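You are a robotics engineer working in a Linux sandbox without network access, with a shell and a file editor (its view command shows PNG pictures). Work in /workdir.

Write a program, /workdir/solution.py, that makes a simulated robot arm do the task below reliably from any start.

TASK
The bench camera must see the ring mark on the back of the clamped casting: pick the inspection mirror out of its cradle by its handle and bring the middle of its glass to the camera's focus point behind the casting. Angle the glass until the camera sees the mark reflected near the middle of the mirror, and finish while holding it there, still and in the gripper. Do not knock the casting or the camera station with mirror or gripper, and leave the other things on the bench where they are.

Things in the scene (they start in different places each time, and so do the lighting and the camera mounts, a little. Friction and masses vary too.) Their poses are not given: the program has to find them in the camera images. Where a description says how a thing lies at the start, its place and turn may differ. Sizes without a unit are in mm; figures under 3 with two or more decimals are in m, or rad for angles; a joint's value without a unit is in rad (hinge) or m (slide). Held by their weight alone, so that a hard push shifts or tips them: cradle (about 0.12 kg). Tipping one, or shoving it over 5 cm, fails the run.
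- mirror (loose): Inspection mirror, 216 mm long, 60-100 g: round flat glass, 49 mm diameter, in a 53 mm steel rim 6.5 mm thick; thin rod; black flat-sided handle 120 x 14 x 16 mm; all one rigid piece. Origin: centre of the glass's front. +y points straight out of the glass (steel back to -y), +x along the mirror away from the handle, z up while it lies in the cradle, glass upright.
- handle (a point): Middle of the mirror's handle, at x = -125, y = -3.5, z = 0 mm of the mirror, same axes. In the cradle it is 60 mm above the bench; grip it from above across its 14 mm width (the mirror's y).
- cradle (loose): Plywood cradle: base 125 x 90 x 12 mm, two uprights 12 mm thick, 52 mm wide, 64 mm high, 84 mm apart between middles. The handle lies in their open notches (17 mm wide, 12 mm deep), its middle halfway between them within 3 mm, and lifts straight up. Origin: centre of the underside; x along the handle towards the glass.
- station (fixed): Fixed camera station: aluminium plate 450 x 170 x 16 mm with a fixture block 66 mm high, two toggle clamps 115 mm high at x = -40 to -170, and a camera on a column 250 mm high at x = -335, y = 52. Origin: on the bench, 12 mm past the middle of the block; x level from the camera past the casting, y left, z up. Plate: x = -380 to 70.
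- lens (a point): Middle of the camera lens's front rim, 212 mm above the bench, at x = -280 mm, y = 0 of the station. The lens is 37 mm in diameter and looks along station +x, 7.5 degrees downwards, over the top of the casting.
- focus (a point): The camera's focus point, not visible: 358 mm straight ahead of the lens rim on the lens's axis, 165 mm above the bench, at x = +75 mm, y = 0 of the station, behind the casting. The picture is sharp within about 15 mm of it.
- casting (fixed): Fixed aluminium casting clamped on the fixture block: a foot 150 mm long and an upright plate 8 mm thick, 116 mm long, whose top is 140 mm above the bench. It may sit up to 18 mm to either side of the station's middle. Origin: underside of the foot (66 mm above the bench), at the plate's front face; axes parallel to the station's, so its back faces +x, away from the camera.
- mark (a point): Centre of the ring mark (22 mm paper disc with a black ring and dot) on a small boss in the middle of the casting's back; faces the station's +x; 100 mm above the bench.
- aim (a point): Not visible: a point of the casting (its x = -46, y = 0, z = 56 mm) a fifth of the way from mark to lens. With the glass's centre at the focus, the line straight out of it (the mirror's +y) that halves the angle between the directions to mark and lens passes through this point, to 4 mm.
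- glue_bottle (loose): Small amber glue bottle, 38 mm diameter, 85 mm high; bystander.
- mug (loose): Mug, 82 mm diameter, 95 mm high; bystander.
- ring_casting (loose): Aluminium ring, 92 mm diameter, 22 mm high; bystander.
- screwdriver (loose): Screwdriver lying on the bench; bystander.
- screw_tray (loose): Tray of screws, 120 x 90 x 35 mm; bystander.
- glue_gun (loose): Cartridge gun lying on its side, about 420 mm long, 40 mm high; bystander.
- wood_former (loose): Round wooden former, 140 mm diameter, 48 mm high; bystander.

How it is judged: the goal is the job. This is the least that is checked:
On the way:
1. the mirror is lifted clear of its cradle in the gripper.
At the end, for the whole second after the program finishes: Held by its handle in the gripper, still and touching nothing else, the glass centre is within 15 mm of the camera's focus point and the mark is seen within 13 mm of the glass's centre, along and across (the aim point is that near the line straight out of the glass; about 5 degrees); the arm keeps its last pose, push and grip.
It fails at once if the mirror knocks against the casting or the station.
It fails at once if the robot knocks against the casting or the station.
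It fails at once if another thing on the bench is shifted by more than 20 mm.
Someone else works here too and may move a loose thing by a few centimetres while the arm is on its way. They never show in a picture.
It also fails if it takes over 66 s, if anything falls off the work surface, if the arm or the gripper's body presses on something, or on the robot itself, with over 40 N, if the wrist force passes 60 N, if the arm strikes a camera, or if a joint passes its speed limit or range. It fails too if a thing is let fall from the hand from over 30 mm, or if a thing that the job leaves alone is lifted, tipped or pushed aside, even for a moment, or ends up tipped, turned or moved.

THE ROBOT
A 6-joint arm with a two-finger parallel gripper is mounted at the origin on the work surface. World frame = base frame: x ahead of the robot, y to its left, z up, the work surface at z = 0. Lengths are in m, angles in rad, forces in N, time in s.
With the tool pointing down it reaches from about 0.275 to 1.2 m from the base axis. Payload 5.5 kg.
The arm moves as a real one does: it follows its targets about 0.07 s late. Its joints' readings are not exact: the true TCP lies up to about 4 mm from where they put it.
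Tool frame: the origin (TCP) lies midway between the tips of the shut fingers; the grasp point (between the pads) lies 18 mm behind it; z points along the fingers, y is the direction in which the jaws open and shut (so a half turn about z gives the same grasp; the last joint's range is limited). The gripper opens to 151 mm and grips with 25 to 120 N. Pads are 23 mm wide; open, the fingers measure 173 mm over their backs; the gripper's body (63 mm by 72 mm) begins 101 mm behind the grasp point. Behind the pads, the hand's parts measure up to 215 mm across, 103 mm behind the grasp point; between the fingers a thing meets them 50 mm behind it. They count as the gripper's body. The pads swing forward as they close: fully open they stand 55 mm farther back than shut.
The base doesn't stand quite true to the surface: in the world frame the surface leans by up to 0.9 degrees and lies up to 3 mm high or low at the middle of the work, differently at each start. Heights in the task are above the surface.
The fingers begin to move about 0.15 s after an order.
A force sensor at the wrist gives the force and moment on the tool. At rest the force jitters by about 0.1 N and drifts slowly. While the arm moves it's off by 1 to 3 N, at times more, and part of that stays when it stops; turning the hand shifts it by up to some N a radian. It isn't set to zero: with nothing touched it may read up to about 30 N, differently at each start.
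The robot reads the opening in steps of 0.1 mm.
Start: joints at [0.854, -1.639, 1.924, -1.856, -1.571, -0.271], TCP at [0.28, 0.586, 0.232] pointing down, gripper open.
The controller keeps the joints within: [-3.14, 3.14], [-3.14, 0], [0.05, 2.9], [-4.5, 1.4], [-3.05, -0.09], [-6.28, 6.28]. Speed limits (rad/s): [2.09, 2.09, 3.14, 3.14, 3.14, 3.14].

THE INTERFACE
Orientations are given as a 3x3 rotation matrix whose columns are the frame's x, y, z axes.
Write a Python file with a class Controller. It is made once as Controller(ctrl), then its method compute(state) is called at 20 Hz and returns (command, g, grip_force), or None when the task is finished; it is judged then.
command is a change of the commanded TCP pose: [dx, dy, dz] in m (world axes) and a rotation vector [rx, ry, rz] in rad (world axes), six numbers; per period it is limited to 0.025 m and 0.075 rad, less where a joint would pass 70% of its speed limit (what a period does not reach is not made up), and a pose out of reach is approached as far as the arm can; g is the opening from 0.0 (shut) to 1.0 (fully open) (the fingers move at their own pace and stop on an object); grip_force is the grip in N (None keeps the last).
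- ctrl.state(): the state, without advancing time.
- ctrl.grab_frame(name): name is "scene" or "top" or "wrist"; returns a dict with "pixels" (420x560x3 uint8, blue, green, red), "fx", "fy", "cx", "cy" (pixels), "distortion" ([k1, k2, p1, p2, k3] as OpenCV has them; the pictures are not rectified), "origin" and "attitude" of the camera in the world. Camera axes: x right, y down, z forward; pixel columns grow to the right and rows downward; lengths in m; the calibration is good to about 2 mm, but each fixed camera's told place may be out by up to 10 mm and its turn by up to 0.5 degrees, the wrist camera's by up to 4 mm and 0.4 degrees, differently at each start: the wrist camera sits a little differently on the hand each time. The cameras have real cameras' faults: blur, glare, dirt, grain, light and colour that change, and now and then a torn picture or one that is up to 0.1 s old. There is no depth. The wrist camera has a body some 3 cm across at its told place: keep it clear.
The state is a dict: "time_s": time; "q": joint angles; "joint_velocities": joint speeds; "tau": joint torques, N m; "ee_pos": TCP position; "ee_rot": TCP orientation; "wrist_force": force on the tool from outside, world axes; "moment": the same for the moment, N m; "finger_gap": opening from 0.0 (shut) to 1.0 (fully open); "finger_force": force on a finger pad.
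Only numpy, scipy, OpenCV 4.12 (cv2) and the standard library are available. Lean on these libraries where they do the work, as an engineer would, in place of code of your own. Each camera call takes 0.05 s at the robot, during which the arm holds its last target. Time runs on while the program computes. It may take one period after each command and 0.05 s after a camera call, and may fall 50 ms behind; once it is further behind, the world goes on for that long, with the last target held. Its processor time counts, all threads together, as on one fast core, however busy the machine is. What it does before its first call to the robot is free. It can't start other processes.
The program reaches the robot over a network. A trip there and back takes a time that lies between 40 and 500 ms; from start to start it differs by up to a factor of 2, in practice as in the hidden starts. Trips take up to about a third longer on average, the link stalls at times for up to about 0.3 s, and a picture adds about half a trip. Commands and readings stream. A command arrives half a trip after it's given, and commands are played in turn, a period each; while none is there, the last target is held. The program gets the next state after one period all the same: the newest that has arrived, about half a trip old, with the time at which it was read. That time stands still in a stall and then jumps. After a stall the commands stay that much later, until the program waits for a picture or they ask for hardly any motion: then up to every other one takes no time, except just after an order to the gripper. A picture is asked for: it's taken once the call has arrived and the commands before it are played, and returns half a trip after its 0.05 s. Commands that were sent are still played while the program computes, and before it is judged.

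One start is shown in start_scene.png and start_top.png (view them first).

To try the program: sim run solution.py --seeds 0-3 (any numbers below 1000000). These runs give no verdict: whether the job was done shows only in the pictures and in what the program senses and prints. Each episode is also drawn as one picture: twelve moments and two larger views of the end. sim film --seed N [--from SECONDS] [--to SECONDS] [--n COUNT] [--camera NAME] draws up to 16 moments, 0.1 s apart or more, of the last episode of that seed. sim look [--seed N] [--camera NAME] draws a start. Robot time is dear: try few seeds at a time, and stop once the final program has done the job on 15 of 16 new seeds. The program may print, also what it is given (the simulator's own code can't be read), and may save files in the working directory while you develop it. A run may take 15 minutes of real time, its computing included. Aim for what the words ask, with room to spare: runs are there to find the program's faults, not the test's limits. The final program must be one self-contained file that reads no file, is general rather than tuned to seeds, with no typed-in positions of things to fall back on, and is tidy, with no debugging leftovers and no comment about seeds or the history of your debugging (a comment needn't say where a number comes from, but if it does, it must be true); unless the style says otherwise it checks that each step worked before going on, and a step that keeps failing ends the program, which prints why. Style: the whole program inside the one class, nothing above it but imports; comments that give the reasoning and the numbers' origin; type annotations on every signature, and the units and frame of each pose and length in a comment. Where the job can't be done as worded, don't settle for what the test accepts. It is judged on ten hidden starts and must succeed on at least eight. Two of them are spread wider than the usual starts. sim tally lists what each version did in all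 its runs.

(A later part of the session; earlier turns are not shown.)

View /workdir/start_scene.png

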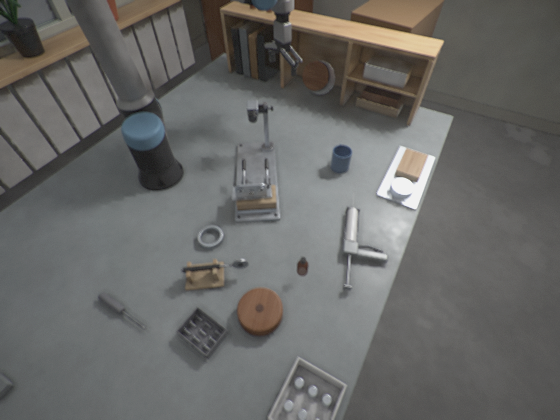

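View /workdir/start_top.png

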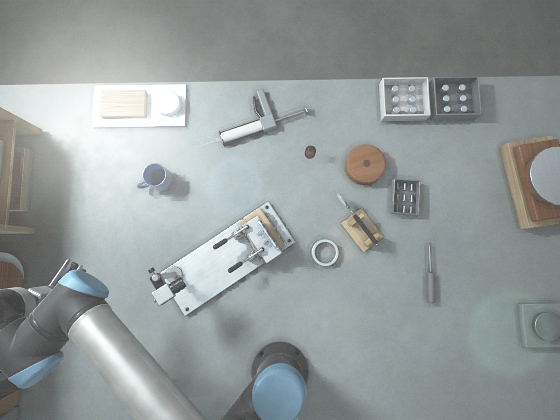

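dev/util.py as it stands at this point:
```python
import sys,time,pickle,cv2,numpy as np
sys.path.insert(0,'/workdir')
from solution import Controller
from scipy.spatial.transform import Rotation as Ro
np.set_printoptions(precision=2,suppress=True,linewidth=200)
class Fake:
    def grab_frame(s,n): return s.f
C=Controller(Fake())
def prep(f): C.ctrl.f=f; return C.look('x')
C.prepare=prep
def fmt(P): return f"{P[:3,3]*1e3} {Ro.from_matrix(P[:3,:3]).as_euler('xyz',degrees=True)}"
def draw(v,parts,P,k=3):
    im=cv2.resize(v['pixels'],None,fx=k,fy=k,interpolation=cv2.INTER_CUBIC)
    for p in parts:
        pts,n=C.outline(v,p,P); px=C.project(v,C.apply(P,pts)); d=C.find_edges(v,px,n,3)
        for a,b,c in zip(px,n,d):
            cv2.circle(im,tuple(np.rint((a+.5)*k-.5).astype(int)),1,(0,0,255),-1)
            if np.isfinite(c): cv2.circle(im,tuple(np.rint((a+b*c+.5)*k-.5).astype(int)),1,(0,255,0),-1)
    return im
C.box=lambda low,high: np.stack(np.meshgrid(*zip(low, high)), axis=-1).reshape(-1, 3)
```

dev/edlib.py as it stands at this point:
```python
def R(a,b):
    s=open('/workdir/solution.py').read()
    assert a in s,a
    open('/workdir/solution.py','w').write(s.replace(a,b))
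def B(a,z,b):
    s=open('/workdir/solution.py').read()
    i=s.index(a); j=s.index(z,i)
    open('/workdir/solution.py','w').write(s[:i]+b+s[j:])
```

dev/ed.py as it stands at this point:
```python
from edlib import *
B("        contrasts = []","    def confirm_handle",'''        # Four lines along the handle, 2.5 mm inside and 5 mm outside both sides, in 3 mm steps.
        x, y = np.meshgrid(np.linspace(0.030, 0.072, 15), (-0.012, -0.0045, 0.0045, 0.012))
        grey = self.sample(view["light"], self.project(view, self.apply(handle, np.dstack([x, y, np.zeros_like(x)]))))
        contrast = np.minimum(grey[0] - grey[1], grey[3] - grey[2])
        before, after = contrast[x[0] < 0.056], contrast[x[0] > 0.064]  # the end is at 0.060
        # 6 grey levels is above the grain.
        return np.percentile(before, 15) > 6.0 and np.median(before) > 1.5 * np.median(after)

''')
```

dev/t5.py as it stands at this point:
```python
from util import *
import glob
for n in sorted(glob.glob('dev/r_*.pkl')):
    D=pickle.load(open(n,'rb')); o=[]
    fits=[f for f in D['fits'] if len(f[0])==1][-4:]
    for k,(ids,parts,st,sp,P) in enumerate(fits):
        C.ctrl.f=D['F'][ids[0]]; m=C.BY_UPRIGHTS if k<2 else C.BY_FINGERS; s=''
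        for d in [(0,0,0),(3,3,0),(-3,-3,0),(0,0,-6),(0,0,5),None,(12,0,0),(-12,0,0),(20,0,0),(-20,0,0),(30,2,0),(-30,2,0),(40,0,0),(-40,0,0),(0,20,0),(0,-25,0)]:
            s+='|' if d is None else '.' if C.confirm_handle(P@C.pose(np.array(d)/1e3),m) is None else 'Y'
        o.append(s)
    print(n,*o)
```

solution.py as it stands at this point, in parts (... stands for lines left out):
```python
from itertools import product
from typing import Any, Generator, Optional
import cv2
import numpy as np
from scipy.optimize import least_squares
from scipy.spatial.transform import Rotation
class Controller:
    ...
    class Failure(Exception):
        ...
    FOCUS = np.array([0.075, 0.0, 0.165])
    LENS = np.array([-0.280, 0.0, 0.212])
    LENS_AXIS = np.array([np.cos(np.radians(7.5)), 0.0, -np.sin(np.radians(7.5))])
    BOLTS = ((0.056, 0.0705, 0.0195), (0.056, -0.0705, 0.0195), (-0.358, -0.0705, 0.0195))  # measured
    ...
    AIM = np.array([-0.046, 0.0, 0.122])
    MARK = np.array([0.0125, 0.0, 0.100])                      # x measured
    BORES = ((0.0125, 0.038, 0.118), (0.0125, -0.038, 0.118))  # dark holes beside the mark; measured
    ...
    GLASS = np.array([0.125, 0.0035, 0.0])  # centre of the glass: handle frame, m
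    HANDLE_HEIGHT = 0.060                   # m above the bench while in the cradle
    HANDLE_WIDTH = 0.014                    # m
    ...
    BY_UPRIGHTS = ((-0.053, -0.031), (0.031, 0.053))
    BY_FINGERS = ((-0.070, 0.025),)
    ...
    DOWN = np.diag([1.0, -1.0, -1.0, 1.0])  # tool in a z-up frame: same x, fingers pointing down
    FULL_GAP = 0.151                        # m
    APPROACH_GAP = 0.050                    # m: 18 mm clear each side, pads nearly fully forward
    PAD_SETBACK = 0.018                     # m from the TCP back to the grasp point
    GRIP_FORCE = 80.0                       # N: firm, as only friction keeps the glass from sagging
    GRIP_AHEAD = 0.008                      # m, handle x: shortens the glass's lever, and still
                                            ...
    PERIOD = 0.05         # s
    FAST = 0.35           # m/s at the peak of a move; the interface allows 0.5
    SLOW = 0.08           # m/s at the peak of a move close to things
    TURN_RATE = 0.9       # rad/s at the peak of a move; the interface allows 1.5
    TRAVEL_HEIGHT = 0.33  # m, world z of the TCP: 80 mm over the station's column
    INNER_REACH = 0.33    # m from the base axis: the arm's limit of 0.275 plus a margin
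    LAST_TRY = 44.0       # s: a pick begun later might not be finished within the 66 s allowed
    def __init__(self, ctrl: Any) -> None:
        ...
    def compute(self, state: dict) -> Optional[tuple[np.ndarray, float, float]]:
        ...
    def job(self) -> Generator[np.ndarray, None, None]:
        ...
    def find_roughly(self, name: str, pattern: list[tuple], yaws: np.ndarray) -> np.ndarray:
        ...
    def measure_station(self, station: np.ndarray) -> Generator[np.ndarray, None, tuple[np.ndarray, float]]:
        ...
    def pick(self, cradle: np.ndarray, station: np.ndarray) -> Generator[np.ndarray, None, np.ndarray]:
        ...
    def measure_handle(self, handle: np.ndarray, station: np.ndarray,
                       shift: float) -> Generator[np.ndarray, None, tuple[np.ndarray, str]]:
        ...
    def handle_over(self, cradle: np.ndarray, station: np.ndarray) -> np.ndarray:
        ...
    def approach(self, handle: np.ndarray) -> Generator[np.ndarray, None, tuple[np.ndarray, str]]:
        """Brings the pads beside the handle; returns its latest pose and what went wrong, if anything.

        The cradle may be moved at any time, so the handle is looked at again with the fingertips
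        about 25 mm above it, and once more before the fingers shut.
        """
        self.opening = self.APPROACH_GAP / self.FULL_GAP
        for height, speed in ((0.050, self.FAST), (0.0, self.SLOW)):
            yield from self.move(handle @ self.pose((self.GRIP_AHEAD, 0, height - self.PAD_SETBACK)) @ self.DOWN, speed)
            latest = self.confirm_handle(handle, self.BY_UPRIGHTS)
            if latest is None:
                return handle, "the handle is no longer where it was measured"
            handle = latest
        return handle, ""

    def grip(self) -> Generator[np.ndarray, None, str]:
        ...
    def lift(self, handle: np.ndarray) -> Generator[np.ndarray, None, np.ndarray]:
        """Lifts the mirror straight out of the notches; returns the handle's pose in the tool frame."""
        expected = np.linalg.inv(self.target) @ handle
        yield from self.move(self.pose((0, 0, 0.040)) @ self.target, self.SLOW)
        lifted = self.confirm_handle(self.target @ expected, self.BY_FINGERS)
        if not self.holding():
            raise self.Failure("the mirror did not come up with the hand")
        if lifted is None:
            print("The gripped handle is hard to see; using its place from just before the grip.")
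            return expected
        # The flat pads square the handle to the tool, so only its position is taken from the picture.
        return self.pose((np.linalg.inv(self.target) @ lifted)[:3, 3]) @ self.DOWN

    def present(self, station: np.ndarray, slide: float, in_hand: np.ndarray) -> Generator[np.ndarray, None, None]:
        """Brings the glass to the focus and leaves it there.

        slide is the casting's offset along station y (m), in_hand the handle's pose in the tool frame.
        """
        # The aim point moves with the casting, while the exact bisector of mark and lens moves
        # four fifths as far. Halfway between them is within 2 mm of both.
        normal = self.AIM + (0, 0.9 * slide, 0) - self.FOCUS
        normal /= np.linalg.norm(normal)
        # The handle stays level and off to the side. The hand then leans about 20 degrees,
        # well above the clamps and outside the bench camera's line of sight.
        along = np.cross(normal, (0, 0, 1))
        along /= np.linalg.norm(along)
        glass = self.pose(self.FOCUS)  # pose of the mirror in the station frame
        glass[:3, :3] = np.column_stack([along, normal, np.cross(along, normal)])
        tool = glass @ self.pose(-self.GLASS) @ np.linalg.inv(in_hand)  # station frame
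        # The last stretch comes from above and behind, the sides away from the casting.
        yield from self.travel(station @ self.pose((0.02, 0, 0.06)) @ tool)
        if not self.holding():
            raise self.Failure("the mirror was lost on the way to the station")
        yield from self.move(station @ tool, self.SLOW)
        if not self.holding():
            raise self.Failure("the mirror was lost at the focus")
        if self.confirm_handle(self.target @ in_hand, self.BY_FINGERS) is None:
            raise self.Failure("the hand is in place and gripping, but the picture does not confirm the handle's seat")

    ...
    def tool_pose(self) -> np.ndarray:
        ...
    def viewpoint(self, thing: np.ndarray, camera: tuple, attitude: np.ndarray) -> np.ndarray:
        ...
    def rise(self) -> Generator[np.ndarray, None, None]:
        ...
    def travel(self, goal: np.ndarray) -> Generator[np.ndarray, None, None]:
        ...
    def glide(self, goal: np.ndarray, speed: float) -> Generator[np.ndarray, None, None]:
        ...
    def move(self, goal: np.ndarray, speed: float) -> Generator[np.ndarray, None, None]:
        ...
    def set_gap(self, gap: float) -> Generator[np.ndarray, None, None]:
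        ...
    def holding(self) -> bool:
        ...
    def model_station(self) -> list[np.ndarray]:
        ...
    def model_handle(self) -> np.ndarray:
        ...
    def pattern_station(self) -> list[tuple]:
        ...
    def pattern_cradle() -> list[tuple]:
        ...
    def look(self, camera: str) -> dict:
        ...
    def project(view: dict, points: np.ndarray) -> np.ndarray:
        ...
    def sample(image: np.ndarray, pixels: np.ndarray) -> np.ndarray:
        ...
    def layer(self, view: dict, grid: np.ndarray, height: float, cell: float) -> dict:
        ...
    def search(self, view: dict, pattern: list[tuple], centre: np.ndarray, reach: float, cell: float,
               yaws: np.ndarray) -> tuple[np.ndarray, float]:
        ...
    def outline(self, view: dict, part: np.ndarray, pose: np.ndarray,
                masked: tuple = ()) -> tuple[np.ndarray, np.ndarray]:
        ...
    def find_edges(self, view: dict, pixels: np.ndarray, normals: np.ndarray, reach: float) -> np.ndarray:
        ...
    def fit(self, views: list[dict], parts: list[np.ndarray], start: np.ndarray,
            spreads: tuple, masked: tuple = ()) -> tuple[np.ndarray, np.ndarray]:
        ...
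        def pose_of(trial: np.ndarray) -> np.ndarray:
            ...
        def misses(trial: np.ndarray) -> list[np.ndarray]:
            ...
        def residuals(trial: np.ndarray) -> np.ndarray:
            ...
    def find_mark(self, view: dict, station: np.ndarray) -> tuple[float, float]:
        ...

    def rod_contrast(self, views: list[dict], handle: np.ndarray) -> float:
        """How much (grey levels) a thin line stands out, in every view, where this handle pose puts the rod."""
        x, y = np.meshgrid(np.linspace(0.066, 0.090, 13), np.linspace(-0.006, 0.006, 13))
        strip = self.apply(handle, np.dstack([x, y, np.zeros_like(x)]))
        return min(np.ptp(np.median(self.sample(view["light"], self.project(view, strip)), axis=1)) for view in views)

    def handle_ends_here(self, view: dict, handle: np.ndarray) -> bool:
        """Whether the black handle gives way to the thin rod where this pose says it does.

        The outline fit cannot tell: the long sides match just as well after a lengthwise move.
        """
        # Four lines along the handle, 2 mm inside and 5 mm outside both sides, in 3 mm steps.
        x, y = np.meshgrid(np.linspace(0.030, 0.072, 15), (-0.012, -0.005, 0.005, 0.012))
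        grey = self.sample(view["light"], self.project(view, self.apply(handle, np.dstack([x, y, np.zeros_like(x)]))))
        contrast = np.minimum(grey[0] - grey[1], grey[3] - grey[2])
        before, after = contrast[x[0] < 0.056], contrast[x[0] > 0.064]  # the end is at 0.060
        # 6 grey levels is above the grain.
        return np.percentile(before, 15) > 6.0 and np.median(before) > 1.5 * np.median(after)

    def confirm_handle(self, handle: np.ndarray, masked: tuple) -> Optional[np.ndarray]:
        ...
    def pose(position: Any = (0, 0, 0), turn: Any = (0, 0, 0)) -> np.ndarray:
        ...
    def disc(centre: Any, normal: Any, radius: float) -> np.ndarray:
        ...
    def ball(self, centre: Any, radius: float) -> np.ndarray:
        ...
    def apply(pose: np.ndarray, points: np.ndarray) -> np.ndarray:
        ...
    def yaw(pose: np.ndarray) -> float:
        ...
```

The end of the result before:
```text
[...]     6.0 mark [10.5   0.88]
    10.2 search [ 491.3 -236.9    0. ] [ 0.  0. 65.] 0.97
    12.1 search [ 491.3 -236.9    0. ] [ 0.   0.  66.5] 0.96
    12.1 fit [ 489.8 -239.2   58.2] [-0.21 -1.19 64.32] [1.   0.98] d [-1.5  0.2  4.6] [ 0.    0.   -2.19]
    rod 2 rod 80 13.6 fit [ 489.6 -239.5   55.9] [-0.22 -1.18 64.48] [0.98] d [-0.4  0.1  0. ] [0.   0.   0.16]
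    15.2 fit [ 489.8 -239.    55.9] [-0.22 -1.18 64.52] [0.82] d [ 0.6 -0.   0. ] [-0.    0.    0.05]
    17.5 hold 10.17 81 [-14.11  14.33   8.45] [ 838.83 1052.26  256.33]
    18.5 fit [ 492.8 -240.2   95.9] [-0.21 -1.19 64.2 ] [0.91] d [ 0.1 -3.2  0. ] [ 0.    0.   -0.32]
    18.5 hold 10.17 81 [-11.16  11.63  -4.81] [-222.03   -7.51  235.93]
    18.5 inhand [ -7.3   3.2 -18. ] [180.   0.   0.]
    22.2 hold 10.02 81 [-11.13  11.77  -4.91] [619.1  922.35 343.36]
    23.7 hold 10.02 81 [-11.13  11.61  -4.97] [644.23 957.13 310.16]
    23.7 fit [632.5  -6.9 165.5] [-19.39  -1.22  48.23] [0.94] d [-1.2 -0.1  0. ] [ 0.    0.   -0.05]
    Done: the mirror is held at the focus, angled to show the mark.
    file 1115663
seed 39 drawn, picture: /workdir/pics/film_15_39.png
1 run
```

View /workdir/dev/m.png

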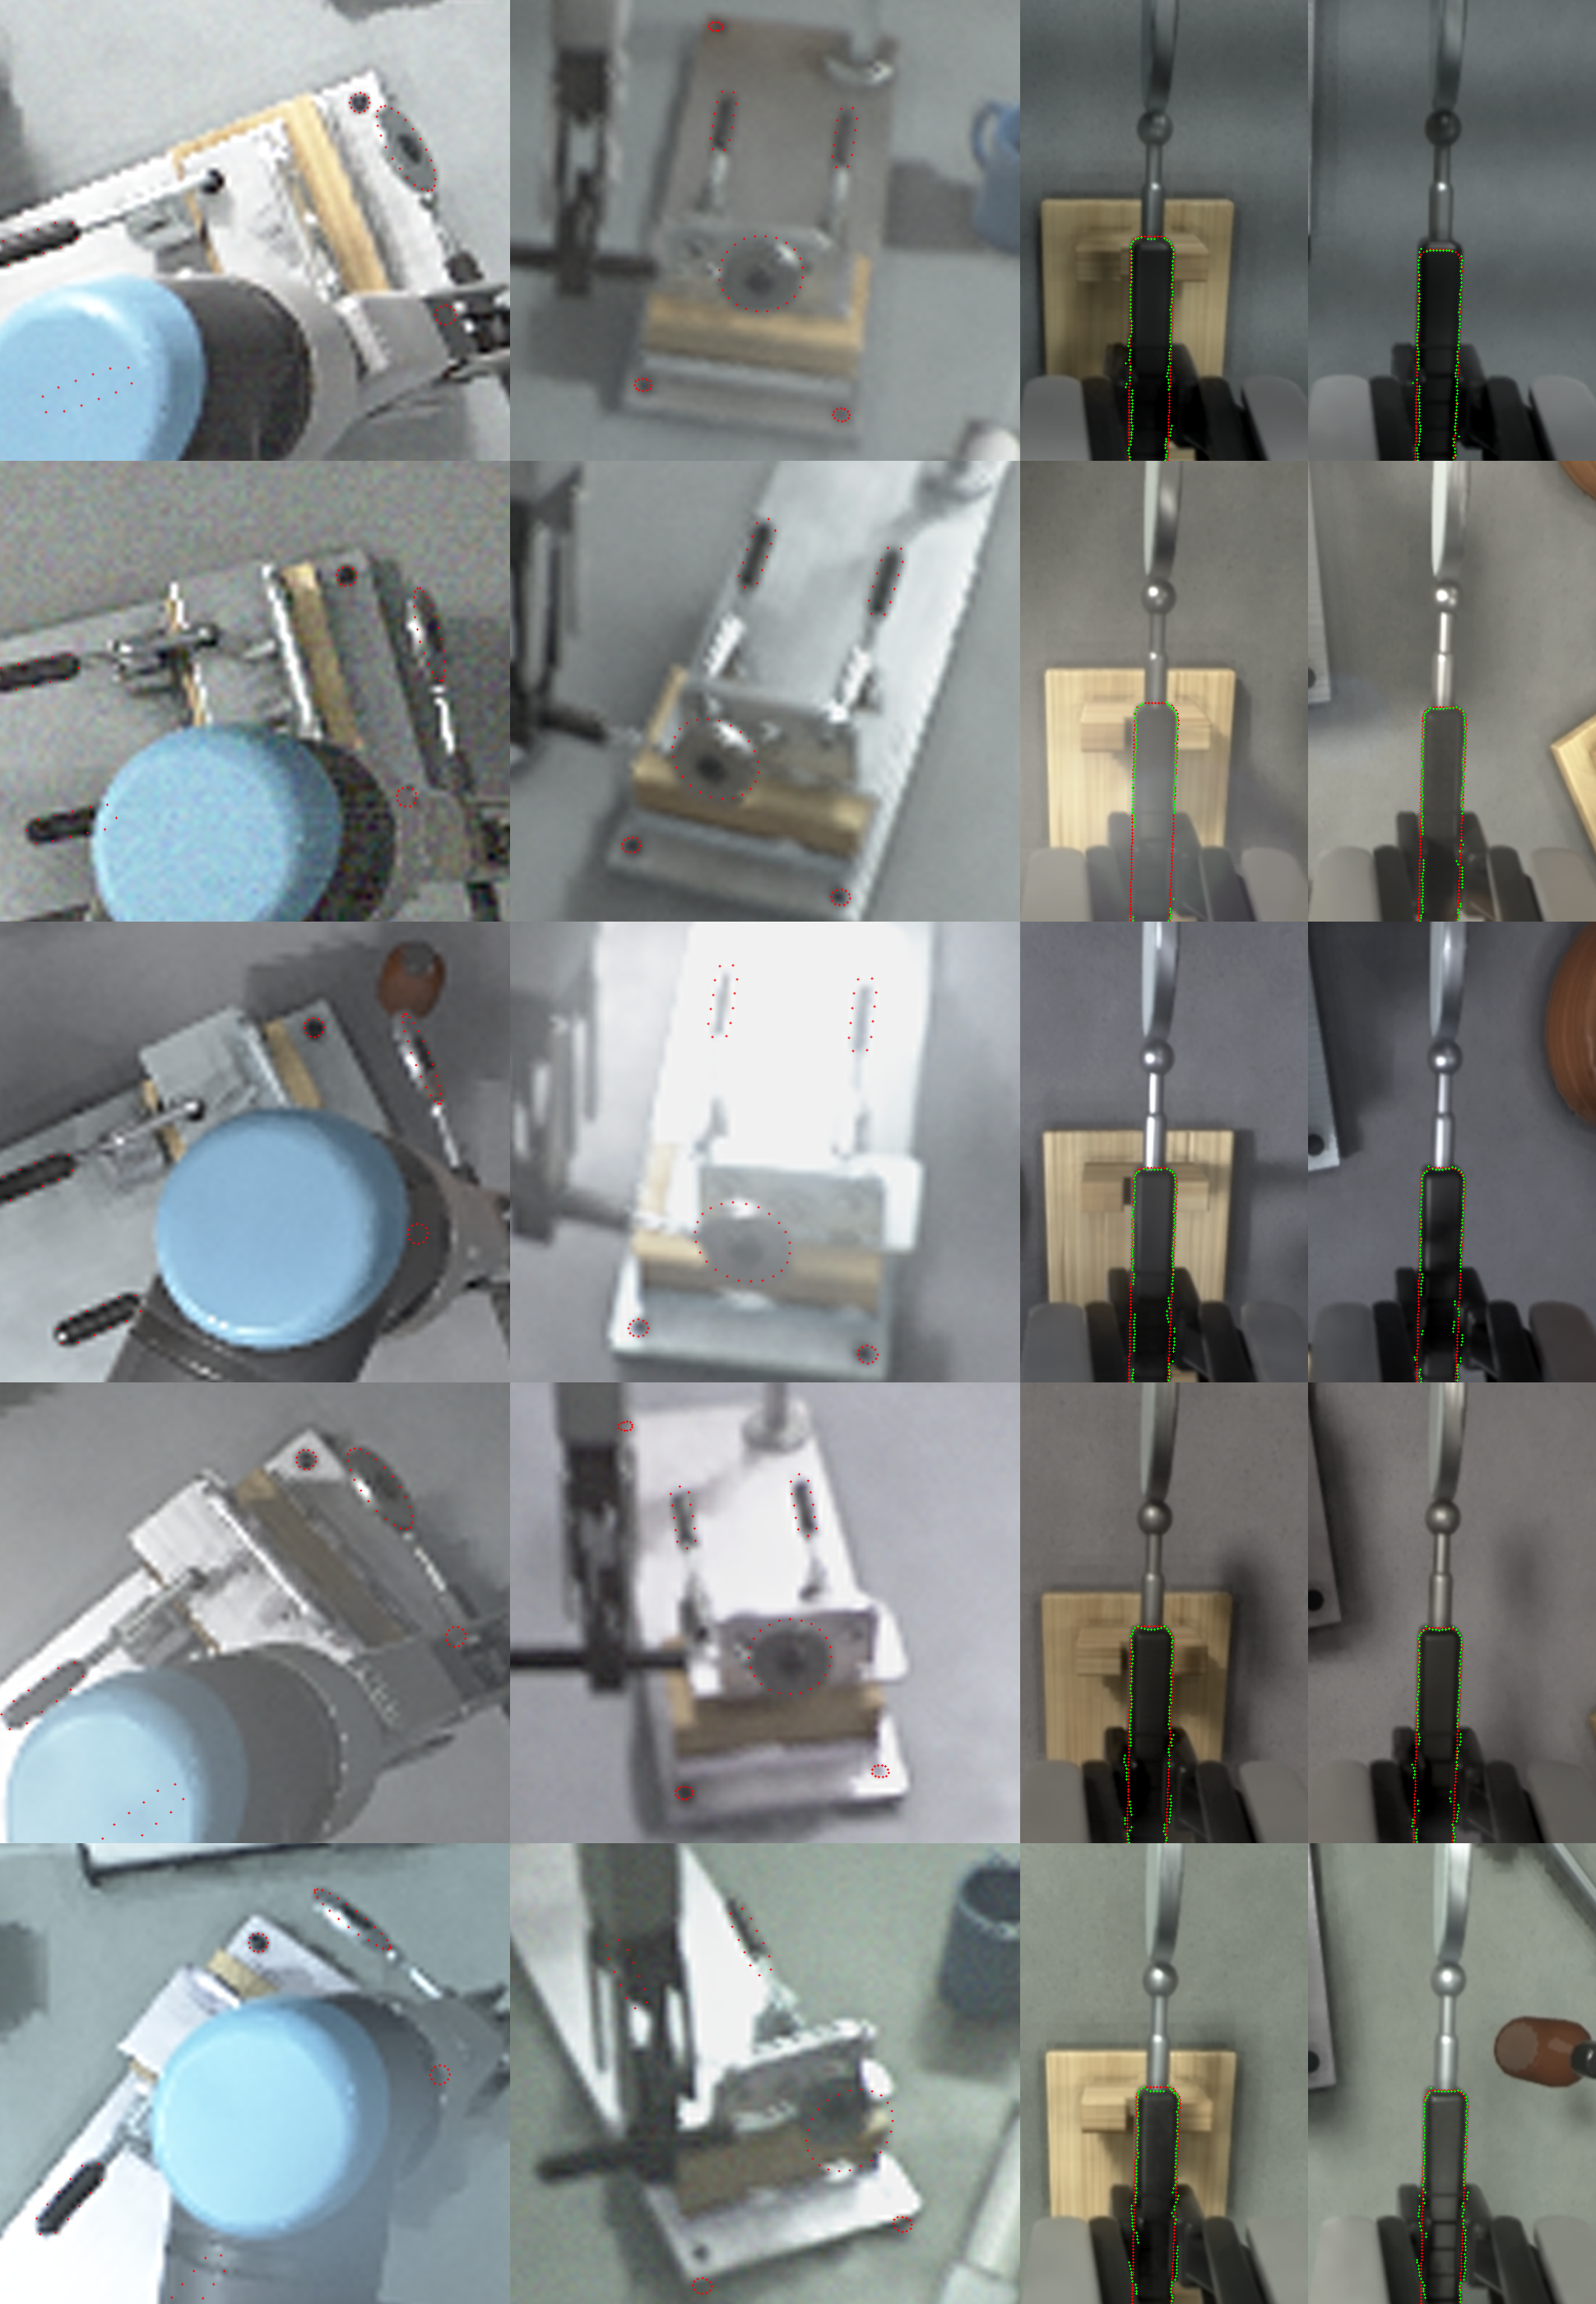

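```bash
cd /workdir; cat > dev/t6.py <<'E'
from util import *
import glob
rng=np.random.default_rng(0)
for n in sorted(glob.glob('dev/r_*.pkl')):
    D=pickle.load(open(n,'rb')); o=[]
    fits=[f for f in D['fits'] if len(f[0])==1][-4:-2]
    for k,(ids,parts,st,sp,P) in enumerate(fits):
        v=prep(D['F'][ids[0]])
        Q,s=C.search(v,C.pattern_cradle(),P[:3,3],.1,.002,[C.yaw(P)])
        o.append(f"{C.apply(np.linalg.inv(P),Q[:3,3])[:2]*1e3} {s:.2f}")
    ids,_,_,_,P=[f for f in D['fits'] if len(f[0])==2][-1]
    V=[prep(D['F'][i]) for i in ids]
    print(n,*o,[[round(float(C.rod_contrast([v],Q))) for v in V] for Q in(P,P@C.pose(turn=(0,0,np.pi)))])
E
export OMP_NUM_THREADS=1; python3 dev/t6.py
```

```text
dev/r_1115663.pkl [-0.29 -1.59] 0.84 [3.31 0.13] 0.79 [[104, 79], [3, 4]]
dev/r_141919.pkl [-3.43 -2.06] 0.84 [3.43 2.06] 0.80 [[41, 46], [27, 3]]
dev/r_303938.pkl [ 1.03 -2.53] 0.86 [ 2.55 -1.24] 0.82 [[65, 58], [11, 5]]
dev/r_35316.pkl [-0.83 -0.1 ] 0.78 [ 9.14 -0.76] 0.63 [[26, 38], [12, 3]]
dev/r_363345.pkl [ 7.74 -1.61] 0.82 [ 9.45 -0.56] 0.81 [[30, 37], [7, 14]]
dev/r_389862.pkl [ 3.02 -2.15] 0.84 [ 6.44 -0.08] 0.79 [[61, 55], [3, 2]]
dev/r_401622.pkl [ 3.01 -2.32] 0.83 [ 5.81 -1.9 ] 0.81 [[134, 133], [2, 5]]
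dev/r_474102.pkl [-1.13 -1.65] 0.79 [ 4.43 -0.58] 0.68 [[113, 82], [3, 1]]
dev/r_482728.pkl [-2.49 -3.26] 0.70 [10.32 -2.91] 0.57 [[45, 37], [4, 2]]
dev/r_720103.pkl [ 2.04 -2.4 ] 0.79 [ 3.72 -1.32] 0.79 [[47, 51], [5, 4]]
```

```bash
cd /workdir; sed -i 's/C.pattern_cradle()/[(a,b,c,[p for p in d if p[0]>.02]) for a,b,c,d in C.pattern_cradle()]/' dev/t6.py; export OMP_NUM_THREADS=1; python3 dev/t6.py
cat > dev/ed.py <<'E'
from edlib import *
B("    def handle_ends_here","    # -------",'''    def cradle_under(self, view: dict, handle: np.ndarray) -> bool:
        """Whether a close view shows the cradle where this handle pose puts it.

        The handle's outline alone cannot tell: its long sides match just as well after a lengthwise move.
        """
        # The fingers hide part of the cradle behind its x = 0.02 m.
        front = [(cue, height, weight, [point for point in points if point[0] > 0.02])
                 for cue, height, weight, points in self.pattern_cradle()]
        cradle, _ = self.search(view, front, handle[:3, 3], 0.06, 0.002, np.array([self.yaw(handle)]))
        # 12 mm: the handle's 3 mm of play in the cradle plus the errors of search and fit.
        return np.linalg.norm(cradle[:2, 3] - handle[:2, 3]) < 0.012

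    def confirm_handle(self, handle: np.ndarray, gripped: bool) -> Optional[np.ndarray]:
        """The handle's pose from a new wrist picture, or None if it is not within 8 mm of the given pose."""
        masked = self.BY_FINGERS if gripped else self.BY_UPRIGHTS
        for _ in range(2):  # a second picture in case the first is torn
            view = self.look("wrist")
            # One view from above tells little about height, so that is held.
            fitted, seen = self.fit([view], [self.handle_part], handle, (0.005, 0.005, 0, 0, 0, 0.03), masked)
            near = np.linalg.norm(fitted[:3, 3] - handle[:3, 3]) < 0.008
            if near and seen.min() > 0.5 and (gripped or self.cradle_under(view, fitted)):
                return fitted
        return None

''')
R("confirm_handle(handle, self.BY_UPRIGHTS)","confirm_handle(handle, gripped=False)")
R("expected, self.BY_FINGERS)","expected, gripped=True)")
R("in_hand, self.BY_FINGERS)","in_hand, gripped=True)")
E
python3 dev/ed.py; sed -i 's/m=C.BY_UPRIGHTS if k<2 else C.BY_FINGERS/m=k>=2/' dev/t5.py; python3 dev/t5.py; cat solution.py
```

```text
dev/r_1115663.pkl [3.31 0.13] 0.97 [3.31 0.13] 0.97 [[104, 79], [3, 4]]
dev/r_141919.pkl [4.46 0.35] 0.98 [1.72 1.03] 0.97 [[41, 46], [27, 3]]
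dev/r_303938.pkl [ 2.55 -1.23] 0.97 [ 2.55 -1.24] 0.97 [[65, 58], [11, 5]]
dev/r_35316.pkl [4.81 0.33] 0.93 [ 3.5  -1.19] 0.91 [[26, 38], [12, 3]]
dev/r_363345.pkl [8.42 1.14] 0.97 [8.42 1.15] 0.96 [[30, 37], [7, 14]]
dev/r_389862.pkl [3.7 0.6] 0.98 [ 1.99 -0.45] 0.97 [[61, 55], [3, 2]]
dev/r_401622.pkl [2.6  0.48] 0.99 [ 4.21 -0.71] 0.98 [[134, 133], [2, 5]]
dev/r_474102.pkl [-0. -0.] 0.93 [2.78 0.54] 0.80 [[113, 82], [3, 1]]
dev/r_482728.pkl [ 5.91 -2.11] 0.84 [ 5.92 -2.1 ] 0.85 [[45, 37], [4, 2]]
dev/r_720103.pkl [2.65 0.37] 0.95 [2.65 0.36] 0.97 [[47, 51], [5, 4]]
dev/r_1115663.pkl YYYYY|..Y....... YYYYY|.YY....... YYYYY|YYYY.Y.... YYYYY|..YY.Y.Y..
dev/r_141919.pkl YYYYY|..Y....... YYYYY|Y.Y....... YYYYY|Y......... YYYYY|Y.Y....Y..
dev/r_303938.pkl YYYYY|..Y....... YYYYY|Y.Y....... YYYYY|Y..Y.Y.Y.. YYYYY|Y....Y.Y..
dev/r_35316.pkl YYYYY|..Y....... YYYYY|.YY....... YYYYY|Y..Y...... YYYYY|..........
dev/r_363345.pkl YYYYY|..Y....... YYYYY|Y.Y....... YYYYY|YYY..Y.Y.. YYYYY|Y.Y..Y.Y..
dev/r_389862.pkl YYYYY|..Y....... YYYYY|.......... YYYYY|YYY....Y.. YYYYY|.YYY......
dev/r_401622.pkl YYYYY|.Y........ YYYYY|.......... YYYYY|Y....Y.Y.Y YYYYY|Y..Y...Y..
dev/r_474102.pkl YYYYY|Y......... YYYYY|.Y........ YYYYY|.....Y.... YYYYY|..YY......
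dev/r_482728.pkl YYYYY|..Y....... YYYYY|..Y....... YYYYY|YY.Y...... YYYYY|.YY..Y....
dev/r_720103.pkl YYYYY|Y......... YYYYY|.Y........ YYYYY|Y.YYYY.Y.. YYYYY|YY........
from itertools import product
from typing import Any, Generator, Optional

import cv2
import numpy as np
from scipy.optimize import least_squares
from scipy.spatial.transform import Rotation


class Controller:
    """Takes the inspection mirror from its cradle and holds it at the bench camera's focus.

    The top camera only says roughly where station and cradle are. Everything that needs
    accuracy is measured with the wrist camera, by fitting the outlines of known parts to its
    pictures. Station, mirror and gripped mirror are all seen with the hand turned about as it
    is at the end, so most of the error in the camera's mounting cancels.

    Lengths are in m, angles in rad, forces in N and times in s unless a comment says otherwise.
    A pose is a 4x4 matrix from the named frame to the world, unless a comment names another.
    The handle frame has the mirror's axes and its origin in the middle of the handle.
    """

    class Failure(Exception):
        """A step did not work, and trying again did not help or would not be safe."""

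    # --- Station frame, m. From the task, except where marked as measured: those were
    # triangulated from wrist pictures, relative to the plate's corners and the lens.
    FOCUS = np.array([0.075, 0.0, 0.165])
    LENS = np.array([-0.280, 0.0, 0.212])
    LENS_AXIS = np.array([np.cos(np.radians(7.5)), 0.0, -np.sin(np.radians(7.5))])
    BOLTS = ((0.056, 0.0705, 0.0195), (0.056, -0.0705, 0.0195), (-0.358, -0.0705, 0.0195))  # measured
    # --- Points of the casting when it sits in the station's middle: station frame, m.
    AIM = np.array([-0.046, 0.0, 0.122])
    MARK = np.array([0.0125, 0.0, 0.100])                      # x measured
    BORES = ((0.0125, 0.038, 0.118), (0.0125, -0.038, 0.118))  # dark holes beside the mark; measured
    # --- Mirror, from the task.
    GLASS = np.array([0.125, 0.0035, 0.0])  # centre of the glass: handle frame, m
    HANDLE_HEIGHT = 0.060                   # m above the bench while in the cradle
    HANDLE_WIDTH = 0.014                    # m
    # Stretches of handle x (m) where its outline is masked: by the cradle's uprights, or by the shut fingers.
    BY_UPRIGHTS = ((-0.053, -0.031), (0.031, 0.053))
    BY_FINGERS = ((-0.070, 0.025),)

    # --- Gripper.
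    DOWN = np.diag([1.0, -1.0, -1.0, 1.0])  # tool in a z-up frame: same x, fingers pointing down
    FULL_GAP = 0.151                        # m
    APPROACH_GAP = 0.050                    # m: 18 mm clear each side, pads nearly fully forward
    PAD_SETBACK = 0.018                     # m from the TCP back to the grasp point
    GRIP_FORCE = 80.0                       # N: firm, as only friction keeps the glass from sagging
    GRIP_AHEAD = 0.008                      # m, handle x: shortens the glass's lever, and still
                                            # leaves 16 mm between pad and upright

    # --- Motion.
    PERIOD = 0.05         # s
    FAST = 0.35           # m/s at the peak of a move; the interface allows 0.5
    SLOW = 0.08           # m/s at the peak of a move close to things
    TURN_RATE = 0.9       # rad/s at the peak of a move; the interface allows 1.5
    TRAVEL_HEIGHT = 0.33  # m, world z of the TCP: 80 mm over the station's column
    INNER_REACH = 0.33    # m from the base axis: the arm's limit of 0.275 plus a margin
    LAST_TRY = 44.0       # s: a pick begun later might not be finished within the 66 s allowed

    def __init__(self, ctrl: Any) -> None:
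        cv2.setNumThreads(1)  # the processor time of all threads is charged
        self.ctrl = ctrl
        self.state: dict = {}
        self.target = np.eye(4)  # commanded TCP pose: the sum of all commands sent
        self.mount = np.zeros(3)  # position of the wrist camera: tool frame, m
        self.opening = 1.0  # commanded opening, 0 (shut) to 1
        # A part is a black convex body, given as points (m) in the frame of its thing.
        self.station_parts = self.model_station()
        self.handle_part = self.model_handle()
        self.steps = self.job()

    def compute(self, state: dict) -> Optional[tuple[np.ndarray, float, float]]:
        """Advances the job by one period."""
        self.state = state
        try:
            return next(self.steps), self.opening, self.GRIP_FORCE
        except StopIteration:
            print("Done: the mirror is held at the focus, angled to show the mark.")
        except self.Failure as failure:
            print(f"Stopped: {failure}.")
        return None

    # ------------------------------------------------------------------ the job

    def job(self) -> Generator[np.ndarray, None, None]:
        """The whole task. Like all the steps below, it yields one command per period."""
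        self.target = self.tool_pose()
        frame = self.ctrl.grab_frame("wrist")
        self.mount = self.target[:3, :3].T @ (frame["origin"] - self.target[:3, 3])
        station = self.find_roughly("station", self.pattern_station(), np.radians(np.arange(0, 360, 2.5)))
        cradle = self.find_roughly("cradle", self.pattern_cradle(), np.radians(np.arange(0, 180, 5)))
        station, slide = yield from self.measure_station(station)
        in_hand = yield from self.pick(cradle, station)
        yield from self.present(station, slide, in_hand)

    def find_roughly(self, name: str, pattern: list[tuple], yaws: np.ndarray) -> np.ndarray:
        """Pose of a thing, to about 25 mm, from the fixed cameras. yaws (rad, world) are those to try."""
        ahead = np.array([0.6, 0.0])  # world, m: the search covers the arm's reach in front of it
        best_pose, best_score = np.eye(4), 0.0
        for camera in ("top", "scene", "top", "scene"):
            pose, score = self.search(self.look(camera), pattern, ahead, 0.7, 0.004, yaws)
            if score > best_score:
                best_pose, best_score = pose, score
            if best_score > 0.68:  # in start pictures, other things scored up to 0.62
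                break
        if best_score < 0.5:  # a doubtful match is still worth a look with the wrist camera
            raise self.Failure(f"the {name} was not found by the fixed cameras")
        return best_pose

    def measure_station(self, station: np.ndarray) -> Generator[np.ndarray, None, tuple[np.ndarray, float]]:
        """Refines the station's pose; also returns the casting's offset along station y, m.

        One view from above spans the whole plate, which fixes the yaw. One from behind the
        casting shows the mark, and with the first it fixes the height.
        """
        facing = self.pose(turn=(0, 0, np.pi / 2)) @ self.DOWN  # tool x along station y, as at the end
        for shift in (0.0, 0.025, -0.025):  # m: a repeat moves glare and lens dirt off the landmarks
            yield from self.travel(self.viewpoint(station, (-0.10 + shift, 0.06 + shift / 2, 0.55), facing))
            above = self.look("wrist")
            rough, score = self.search(above, self.pattern_station(), station[:3, 3], 0.05, 0.002,
                                       self.yaw(station) + np.radians(np.arange(-6, 6.1, 0.5)))
            if score < 0.35:
                continue
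            leaning = self.pose(turn=(0, np.radians(25), 0)) @ facing
            yield from self.move(self.viewpoint(rough, (0.20 + shift, 0.05 + shift / 2, 0.42), leaning), self.FAST)
            behind = self.look("wrist")
            # The spreads allow for the search's grid, the bench's height and its lean of 0.9 degrees.
            fitted, seen = self.fit([above, behind], self.station_parts, rough, (0.01, 0.01, 0.006, 0.01, 0.01, 0.03))
            slide, likeness = self.find_mark(behind, fitted)
            if np.mean(seen, axis=1).min() > 0.5 and likeness > 0.45:
                return fitted, slide
        raise self.Failure("the wrist camera could not make out the station and its mark")

    def pick(self, cradle: np.ndarray, station: np.ndarray) -> Generator[np.ndarray, None, np.ndarray]:
        """Takes the mirror from the cradle; returns the handle's pose in the tool frame."""
        # The cradle looks the same from both ends. Start with the end that needs less turning;
        # the close views then show where the glass is.
        handle = self.handle_over(cradle, station)
        if handle[:3, 0] @ station[:3, 1] < 0:
            handle = handle @ self.pose(turn=(0, 0, np.pi))
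        trouble = "there was no time left"
        for shift in (0.0, -0.025, 0.015, -0.04, 0.0):  # m: each repeat looks from a new place
            if self.state["time_s"] > self.LAST_TRY:
                break
            handle, trouble = yield from self.measure_handle(handle, station, shift)
            if not trouble:
                handle, trouble = yield from self.approach(handle)
            if not trouble:
                trouble = yield from self.grip()
            if not trouble:
                return (yield from self.lift(handle))
            print(f"Picking again: {trouble}.")
        raise self.Failure(f"the mirror could not be picked: {trouble}")

    def measure_handle(self, handle: np.ndarray, station: np.ndarray,
                       shift: float) -> Generator[np.ndarray, None, tuple[np.ndarray, str]]:
        """Refines the handle's pose from two views; also returns what went wrong, if anything.

        The views are 300 mm apart, so that 1 mm of error in the arm's readings costs about 1 mm of height.
        shift (m) moves them along the handle.
        """
        yield from self.rise()
        self.opening = 1.0  # the open fingers are out of the way of the view
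        views, found = [], []
        for side in (0.15, -0.15):
            # With the camera 350 mm over the handle, the open fingers are 100 mm over the casting.
            goal = self.viewpoint(handle, (0.035 + shift, side, 0.35), self.DOWN)
            yield from (self.move(goal, self.FAST) if views else self.travel(goal))
            views.append(self.look("wrist"))
            # The reach allows for the rough start and for somebody having moved the cradle.
            cradle, score = self.search(views[-1], self.pattern_cradle(), handle[:3, 3], 0.12, 0.002,
                                        self.yaw(handle) + np.radians(np.arange(-45, 45, 1.5)))
            if score < 0.5:
                return handle, "the cradle is not in the wrist camera's view"
            found.append(self.handle_over(cradle, station))
        if np.linalg.norm(found[0][:3, 3] - found[1][:3, 3]) > 0.016:
            return found[1], "the cradle moved between two pictures"
        midway = self.pose((found[0][:3, 3] - found[1][:3, 3]) / 2) @ found[1]
        handle, seen = self.fit(views, [self.handle_part], midway, (0.01, 0.01, 0.004, 0, 0, 0.05), self.BY_UPRIGHTS)
        surplus = handle[2, 3] - midway[2, 3]  # m above the height that the station's plane predicts
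        if seen.min() < 0.55 or abs(surplus) > 0.020:
            return found[1], "the handle's outline is unclear"
        # Both heights are a few mm uncertain, one by triangulation and the other by extending
        # the station's lean this far, so take their mean.
        handle = self.pose((0, 0, -surplus / 2)) @ handle
        reverse = handle @ self.pose(turn=(0, 0, np.pi))
        # The margin keeps a shadow behind the handle from being taken for the rod.
        if self.rod_contrast(views, reverse) > 2 * self.rod_contrast(views, handle) + 10:
            return reverse, "the glass is at the handle's other end"
        return handle, ""

    def handle_over(self, cradle: np.ndarray, station: np.ndarray) -> np.ndarray:
        """The handle's pose for a cradle's place and yaw. The station's pose gives the bench's height and lean."""
        local = np.linalg.inv(station) @ cradle
        return station @ self.pose((*local[:2, 3], self.HANDLE_HEIGHT), (0, 0, self.yaw(local)))

    def approach(self, handle: np.ndarray) -> Generator[np.ndarray, None, tuple[np.ndarray, str]]:
        """Brings the pads beside the handle; returns its latest pose and what went wrong, if anything.

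        The cradle may be moved at any time, so the handle is looked at again with the fingertips
        about 25 mm above it, and once more before the fingers shut.
        """
        self.opening = self.APPROACH_GAP / self.FULL_GAP
        for height, speed in ((0.050, self.FAST), (0.0, self.SLOW)):
            yield from self.move(handle @ self.pose((self.GRIP_AHEAD, 0, height - self.PAD_SETBACK)) @ self.DOWN, speed)
            latest = self.confirm_handle(handle, gripped=False)
            if latest is None:
                return handle, "the handle is no longer where it was measured"
            handle = latest
        return handle, ""

    def grip(self) -> Generator[np.ndarray, None, str]:
        """Shuts the fingers on the handle. If that fails, opens them again and returns why."""
        yield from self.set_gap(0.0)
        if self.holding():
            return ""
        gap = self.state["finger_gap"] * self.FULL_GAP
        yield from self.set_gap(self.APPROACH_GAP)
        return f"the fingers stopped {gap * 1000:.1f} mm apart, which is not the handle's width"

    def lift(self, handle: np.ndarray) -> Generator[np.ndarray, None, np.ndarray]:
        """Lifts the mirror straight out of the notches; returns the handle's pose in the tool frame."""
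        expected = np.linalg.inv(self.target) @ handle
        yield from self.move(self.pose((0, 0, 0.040)) @ self.target, self.SLOW)
< truncated lines 247-386 >
...     ("across", 0.016, 0.10, ends)]

    @staticmethod
    def pattern_cradle() -> list[tuple]:
        """The same for the cradle, in its frame: a black bar over a plywood rectangle."""
        bar = [(x, 0.0) for x in np.linspace(-0.052, 0.052, 8)]
        base = [(x, y) for x in np.linspace(-0.055, 0.055, 5) for y in (-0.037, 0.037)]
        around = ([(x, y) for x in (-0.045, 0.0, 0.045) for y in (-0.056, 0.056)]
                  + [(x, y) for x in (-0.073, 0.073) for y in (-0.035, -0.020, 0.020, 0.035)])
        return [("dark", 0.064, 0.5, bar), ("wood", 0.012, 0.5, base), ("wood", 0.012, -0.5, around)]

    # ------------------------------------------------------------------ vision

    def look(self, camera: str) -> dict:
        """Takes a view: the camera's frame plus a grey image ("light") and its yellowness ("wood")."""
        frame = self.ctrl.grab_frame(camera)
        pixels = frame["pixels"].astype(np.float32)
        # Most of a picture is grey bench, so the median tint is that of bench and light.
        smooth = cv2.GaussianBlur(pixels, (0, 0), 0.8)
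        tint = (smooth[..., 2] + smooth[..., 1] - 2 * smooth[..., 0]) / (2 * smooth.mean(axis=2) + 40)
        # Without blue, plywood stays lighter than the handle even when a lamp gleams on that.
        grey = cv2.GaussianBlur(pixels[..., 1:].mean(axis=2), (0, 0), 0.6)
        return {**frame, "light": grey, "wood": 255 * (tint - np.median(tint[::4, ::4]))}

    @staticmethod
    def project(view: dict, points: np.ndarray) -> np.ndarray:
        """World points (..., 3), m, to pixels (..., 2); cv2.projectPoints is too slow for whole maps."""
        local = (points - view["origin"]) @ view["attitude"]
        depth = np.maximum(local[..., 2], 1e-3)
        x, y = local[..., 0] / depth, local[..., 1] / depth
        k1, k2, p1, p2, k3 = view["distortion"]
        r2 = x * x + y * y
        radial = 1 + r2 * (k1 + r2 * (k2 + r2 * k3))
        u = x * radial + 2 * p1 * x * y + p2 * (r2 + 2 * x * x)
        v = y * radial + 2 * p2 * x * y + p1 * (r2 + 2 * y * y)
        return np.stack([view["fx"] * u + view["cx"], view["fy"] * v + view["cy"]], axis=-1)

    @staticmethod
    def sample(image: np.ndarray, pixels: np.ndarray) -> np.ndarray:
        """The image's values at the pixel positions (n, m, 2)."""
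        return cv2.remap(image, pixels.astype(np.float32), None, cv2.INTER_LINEAR, borderMode=cv2.BORDER_REPLICATE)

    def layer(self, view: dict, grid: np.ndarray, height: float, cell: float) -> dict:
        """The view's cues, 0 to 1, on a level map: world (x, y) grid, world z and cell size in m."""
        pixels = self.project(view, np.dstack([grid, np.full(grid.shape[:2], height)]))
        # In the logarithm a contrast is the same in light and shade.
        light = np.log(self.sample(view["light"], pixels) + 10)
        # The black hat keeps dark things narrower than 26 mm: handle, clamp grips and bolts.
        kernel = cv2.getStructuringElement(cv2.MORPH_ELLIPSE, (int(0.026 / cell) | 1,) * 2)
        dark = cv2.morphologyEx(light, cv2.MORPH_BLACKHAT, kernel)
        # Glare lays a veil over part of a picture. Where nothing within a 120 mm square is
        # properly dark, all contrasts are raised, by up to about three times.
        gain = 1 / np.clip(cv2.dilate(dark, np.ones((int(0.12 / cell),) * 2, np.uint8)) / 0.7, 0.3, 1)
        slope = gain * np.stack([cv2.Sobel(light, cv2.CV_32F, 1, 0), cv2.Sobel(light, cv2.CV_32F, 0, 1)]) / 4
        # Each cue saturates at a modest contrast, so that no single strong spot wins.
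        return {"dark": np.clip(gain * dark / 0.45, 0, 1),
                "wood": np.clip(gain * self.sample(view["wood"], pixels) / 45, 0, 1),
                "slope": slope / (np.hypot(*slope) + 0.08)}

    def search(self, view: dict, pattern: list[tuple], centre: np.ndarray, reach: float, cell: float,
               yaws: np.ndarray) -> tuple[np.ndarray, float]:
        """Tries the pattern at every yaw (rad, world) and every cell within reach (m) of centre.

        centre is a world point, m. Returns the best pose, on z = 0, and its score (1 is perfect).
        """
        count = int(reach / cell)
        margin = int(max(np.hypot(*point) for *_, points in pattern for point in points) / cell) + 2
        axis = np.arange(-count - margin, count + margin + 1) * cell
        grid = np.dstack(np.meshgrid(axis, axis)) + centre[:2]
        layers = {height: self.layer(view, grid, height, cell) for height in {entry[1] for entry in pattern}}
        size = 2 * count + 1
        best_pose, best_score = np.eye(4), -np.inf
        for yaw in yaws:
            cos, sin = float(np.cos(yaw)), float(np.sin(yaw))
            scores = np.zeros((size, size), np.float32)
            for cue, height, weight, points in pattern:
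                if cue in ("along", "across"):  # an edge that runs along or across the thing's x
                    dx, dy = layers[height]["slope"]
                    image = np.abs(cos * dy - sin * dx) - np.abs(cos * dx + sin * dy)
                    weight = weight if cue == "along" else -weight
                else:
                    image = layers[height][cue]
                corners = np.rint(np.array(points) @ [[cos, sin], [-sin, cos]] / cell).astype(int) + margin
                for col, row in corners:
                    cv2.scaleAdd(image[row:row + size, col:col + size], weight / len(points), scores, scores)
            # Saturated cues give a flat peak; smoothing over 2.5 mm finds its middle.
            _, score, _, (col, row) = cv2.minMaxLoc(cv2.GaussianBlur(scores, (0, 0), 0.0025 / cell))
            if score > best_score:
                best_pose, best_score = self.pose((*grid[row + margin, col + margin], 0.0), (0, 0, yaw)), score
        return best_pose, best_score

    def outline(self, view: dict, part: np.ndarray, pose: np.ndarray,
                masked: tuple = ()) -> tuple[np.ndarray, np.ndarray]:
        """Points (m, frame of pose) about every 2 px around a part's outline, and its outward normals (image)."""
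        pixels = self.project(view, self.apply(pose, part))
        hull = cv2.convexHull(pixels.astype(np.float32), returnPoints=False).ravel()
        ring = np.append(hull, hull[0])
        sides = np.diff(pixels[ring], axis=0)
        lengths = np.linalg.norm(sides, axis=1)
        run = np.append(0, np.cumsum(lengths))
        count = int(np.clip(run[-1] / 2, 24, 240))
        places = (np.arange(count) + 0.5) * run[-1] / count
        points = np.column_stack([np.interp(places, run, axis) for axis in part[ring].T])
        side = np.searchsorted(run, places) - 1
        for low, high in masked:
            shown = (points[:, 0] < low) | (points[:, 0] > high)
            points, side = points[shown], side[shown]
        return points, sides[side, ::-1] * (1, -1) / lengths[side, None]

    def find_edges(self, view: dict, pixels: np.ndarray, normals: np.ndarray, reach: float) -> np.ndarray:
        """Distance (px) along each normal to the best dark-to-light edge within reach (px); NaN if none."""
        offsets = np.arange(-reach - 1, reach + 1.1, 0.25)
        profiles = self.sample(view["light"], pixels[:, None] + offsets[:, None] * normals[:, None])
        # Rise over 2 px. On the square root, the edge of a black part outweighs those of lighter things.
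        rise = np.sqrt(profiles[:, 8:]) - np.sqrt(profiles[:, :-8])
        offsets = offsets[4:-4]
        best = np.argmax(rise * np.exp(-0.5 * (offsets / (1.5 * reach)) ** 2), axis=1)
        inside = ((pixels > 2) & (pixels < np.array(view["light"].shape[::-1]) - 3)).all(axis=1)
        clear = (rise[np.arange(len(best)), best] > 0.4) & (best > 0) & (best < len(offsets) - 1)
        return np.where(inside & clear, offsets[best], np.nan)

    def fit(self, views: list[dict], parts: list[np.ndarray], start: np.ndarray,
            spreads: tuple, masked: tuple = ()) -> tuple[np.ndarray, np.ndarray]:
        """Adjusts a thing's pose until the outlines of its parts lie on edges in all views.

        spreads says how far off the start pose may be, in its own frame: along x, y, z (m) and
        about them (rad); 0 holds that one fixed. masked lists stretches of its x (m) to leave out.
        Returns the pose and, by view and part, the share of the outline that has an edge within 1.5 px.
        """
        # Six pose changes in units of their spreads, then the px by which all outlines are
        # swollen: blur and exposure move every edge in or out, which must not pass for distance.
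        values = np.zeros(7)
        matches = []

        def pose_of(trial: np.ndarray) -> np.ndarray:
            change = trial[:6] * spreads
            return start @ self.pose(change[:3], change[3:])

        def misses(trial: np.ndarray) -> list[np.ndarray]:
            pose = pose_of(trial)
            return [((self.project(view, self.apply(pose, points)) - edges) * normals).sum(axis=1) + trial[6]
                    for view, points, normals, edges in matches]

        def residuals(trial: np.ndarray) -> np.ndarray:
            return np.nan_to_num(np.concatenate([*misses(trial), trial]))

        for reach in (9, 7, 4, 3):
            matches.clear()
            pose = pose_of(values)
            for view in views:
                for part in parts:
                    points, normals = self.outline(view, part, pose, masked)
                    pixels = self.project(view, self.apply(pose, points))
                    edges = pixels + self.find_edges(view, pixels, normals, reach)[:, None] * normals
                    matches.append((view, points, normals, edges))
            values = least_squares(residuals, values, loss="cauchy", f_scale=reach / 4, max_nfev=20).x
        seen = [np.mean(np.abs(miss) < 1.5) for miss in misses(values)]
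        return pose_of(values), np.reshape(seen, (len(views), len(parts)))

    def find_mark(self, view: dict, station: np.ndarray) -> tuple[float, float]:
        """The casting's offset along station y (m), and how well its back matches there (1 is perfect).

        The back is resampled at 0.5 mm and compared with a drawing of the mark and both bores.
        """
        cell = 0.0005
        y, z = np.meshgrid(np.arange(-140, 141) * cell, self.MARK[2] + np.arange(-28, 59) * cell)
        back = np.dstack([np.full_like(y, self.MARK[0]), y, z])
        picture = np.log(self.sample(view["light"], self.project(view, self.apply(station, back))) + 10)
        picture -= cv2.GaussianBlur(picture, (0, 0), 12)  # removes the shading along the casting
        to_mark = np.linalg.norm(back - self.MARK, axis=2)
        to_bore = np.min([np.linalg.norm(back - bore, axis=2) for bore in self.BORES], axis=0)
        # Radii (m) of bore, dot and ring as read from wrist pictures.
        black = (to_bore < 0.0045) | (to_mark < 0.002) | ((to_mark > 0.0055) & (to_mark < 0.008))
        drawing = cv2.GaussianBlur((~black).astype(np.float32), (0, 0), 2)
        mask = ((to_bore < 0.008) | (to_mark < 0.011)).astype(np.float32)
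        # The cropped drawing can slide 24 mm to either side and 3 mm up or down.
        crop = np.s_[6:-6, 48:-48]
        scores = cv2.matchTemplate(picture, drawing[crop], cv2.TM_CCOEFF_NORMED, mask=mask[crop])
        _, likeness, _, (col, _) = cv2.minMaxLoc(np.nan_to_num(scores, posinf=0.0, neginf=0.0))
        return (col - 48) * cell, likeness

    def rod_contrast(self, views: list[dict], handle: np.ndarray) -> float:
        """How much (grey levels) a thin line stands out, in every view, where this handle pose puts the rod."""
        x, y = np.meshgrid(np.linspace(0.066, 0.090, 13), np.linspace(-0.006, 0.006, 13))
        strip = self.apply(handle, np.dstack([x, y, np.zeros_like(x)]))
        return min(np.ptp(np.median(self.sample(view["light"], self.project(view, strip)), axis=1)) for view in views)

    def cradle_under(self, view: dict, handle: np.ndarray) -> bool:
        """Whether a close view shows the cradle where this handle pose puts it.

        The handle's outline alone cannot tell: its long sides match just as well after a lengthwise move.
        """
        # The fingers hide part of the cradle behind its x = 0.02 m.
        front = [(cue, height, weight, [point for point in points if point[0] > 0.02])
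                 for cue, height, weight, points in self.pattern_cradle()]
        cradle, _ = self.search(view, front, handle[:3, 3], 0.06, 0.002, np.array([self.yaw(handle)]))
        # 12 mm: the handle's 3 mm of play in the cradle plus the errors of search and fit.
        return np.linalg.norm(cradle[:2, 3] - handle[:2, 3]) < 0.012

    def confirm_handle(self, handle: np.ndarray, gripped: bool) -> Optional[np.ndarray]:
        """The handle's pose from a new wrist picture, or None if it is not within 8 mm of the given pose."""
        masked = self.BY_FINGERS if gripped else self.BY_UPRIGHTS
        for _ in range(2):  # a second picture in case the first is torn
            view = self.look("wrist")
            # One view from above tells little about height, so that is held.
            fitted, seen = self.fit([view], [self.handle_part], handle, (0.005, 0.005, 0, 0, 0, 0.03), masked)
            near = np.linalg.norm(fitted[:3, 3] - handle[:3, 3]) < 0.008
            if near and seen.min() > 0.5 and (gripped or self.cradle_under(view, fitted)):
                return fitted
        return None

    # ------------------------------------------------------------------ geometry

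    @staticmethod
    def pose(position: Any = (0, 0, 0), turn: Any = (0, 0, 0)) -> np.ndarray:
        """A pose from a position (m) and a rotation vector (rad), both in the parent frame."""
        matrix = np.eye(4)
        matrix[:3, :3] = Rotation.from_rotvec(turn).as_matrix()
        matrix[:3, 3] = position
        return matrix

    @staticmethod
    def disc(centre: Any, normal: Any, radius: float) -> np.ndarray:
        """Points around a circle; centre and radius in m, normal a unit vector, all in one frame."""
        plane = np.linalg.svd(np.atleast_2d(normal))[2][1:]
        angles = np.linspace(0, 2 * np.pi, 24, endpoint=False)
        return centre + radius * np.column_stack([np.cos(angles), np.sin(angles)]) @ plane

    def ball(self, centre: Any, radius: float) -> np.ndarray:
        """Points on a sphere; centre (any frame) and radius in m."""
        return np.vstack([self.disc(centre, (np.cos(angle), np.sin(angle), 0), radius)
                          for angle in np.linspace(0, np.pi, 6, endpoint=False)])

    @staticmethod
    def apply(pose: np.ndarray, points: np.ndarray) -> np.ndarray:
        """Points (..., 3), m, from the frame of pose into its parent frame."""
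        return points @ pose[:3, :3].T + pose[:3, 3]

    @staticmethod
    def yaw(pose: np.ndarray) -> float:
        """Heading (rad) of a pose's x axis about world z."""
        return float(np.arctan2(pose[1, 0], pose[0, 0]))
```

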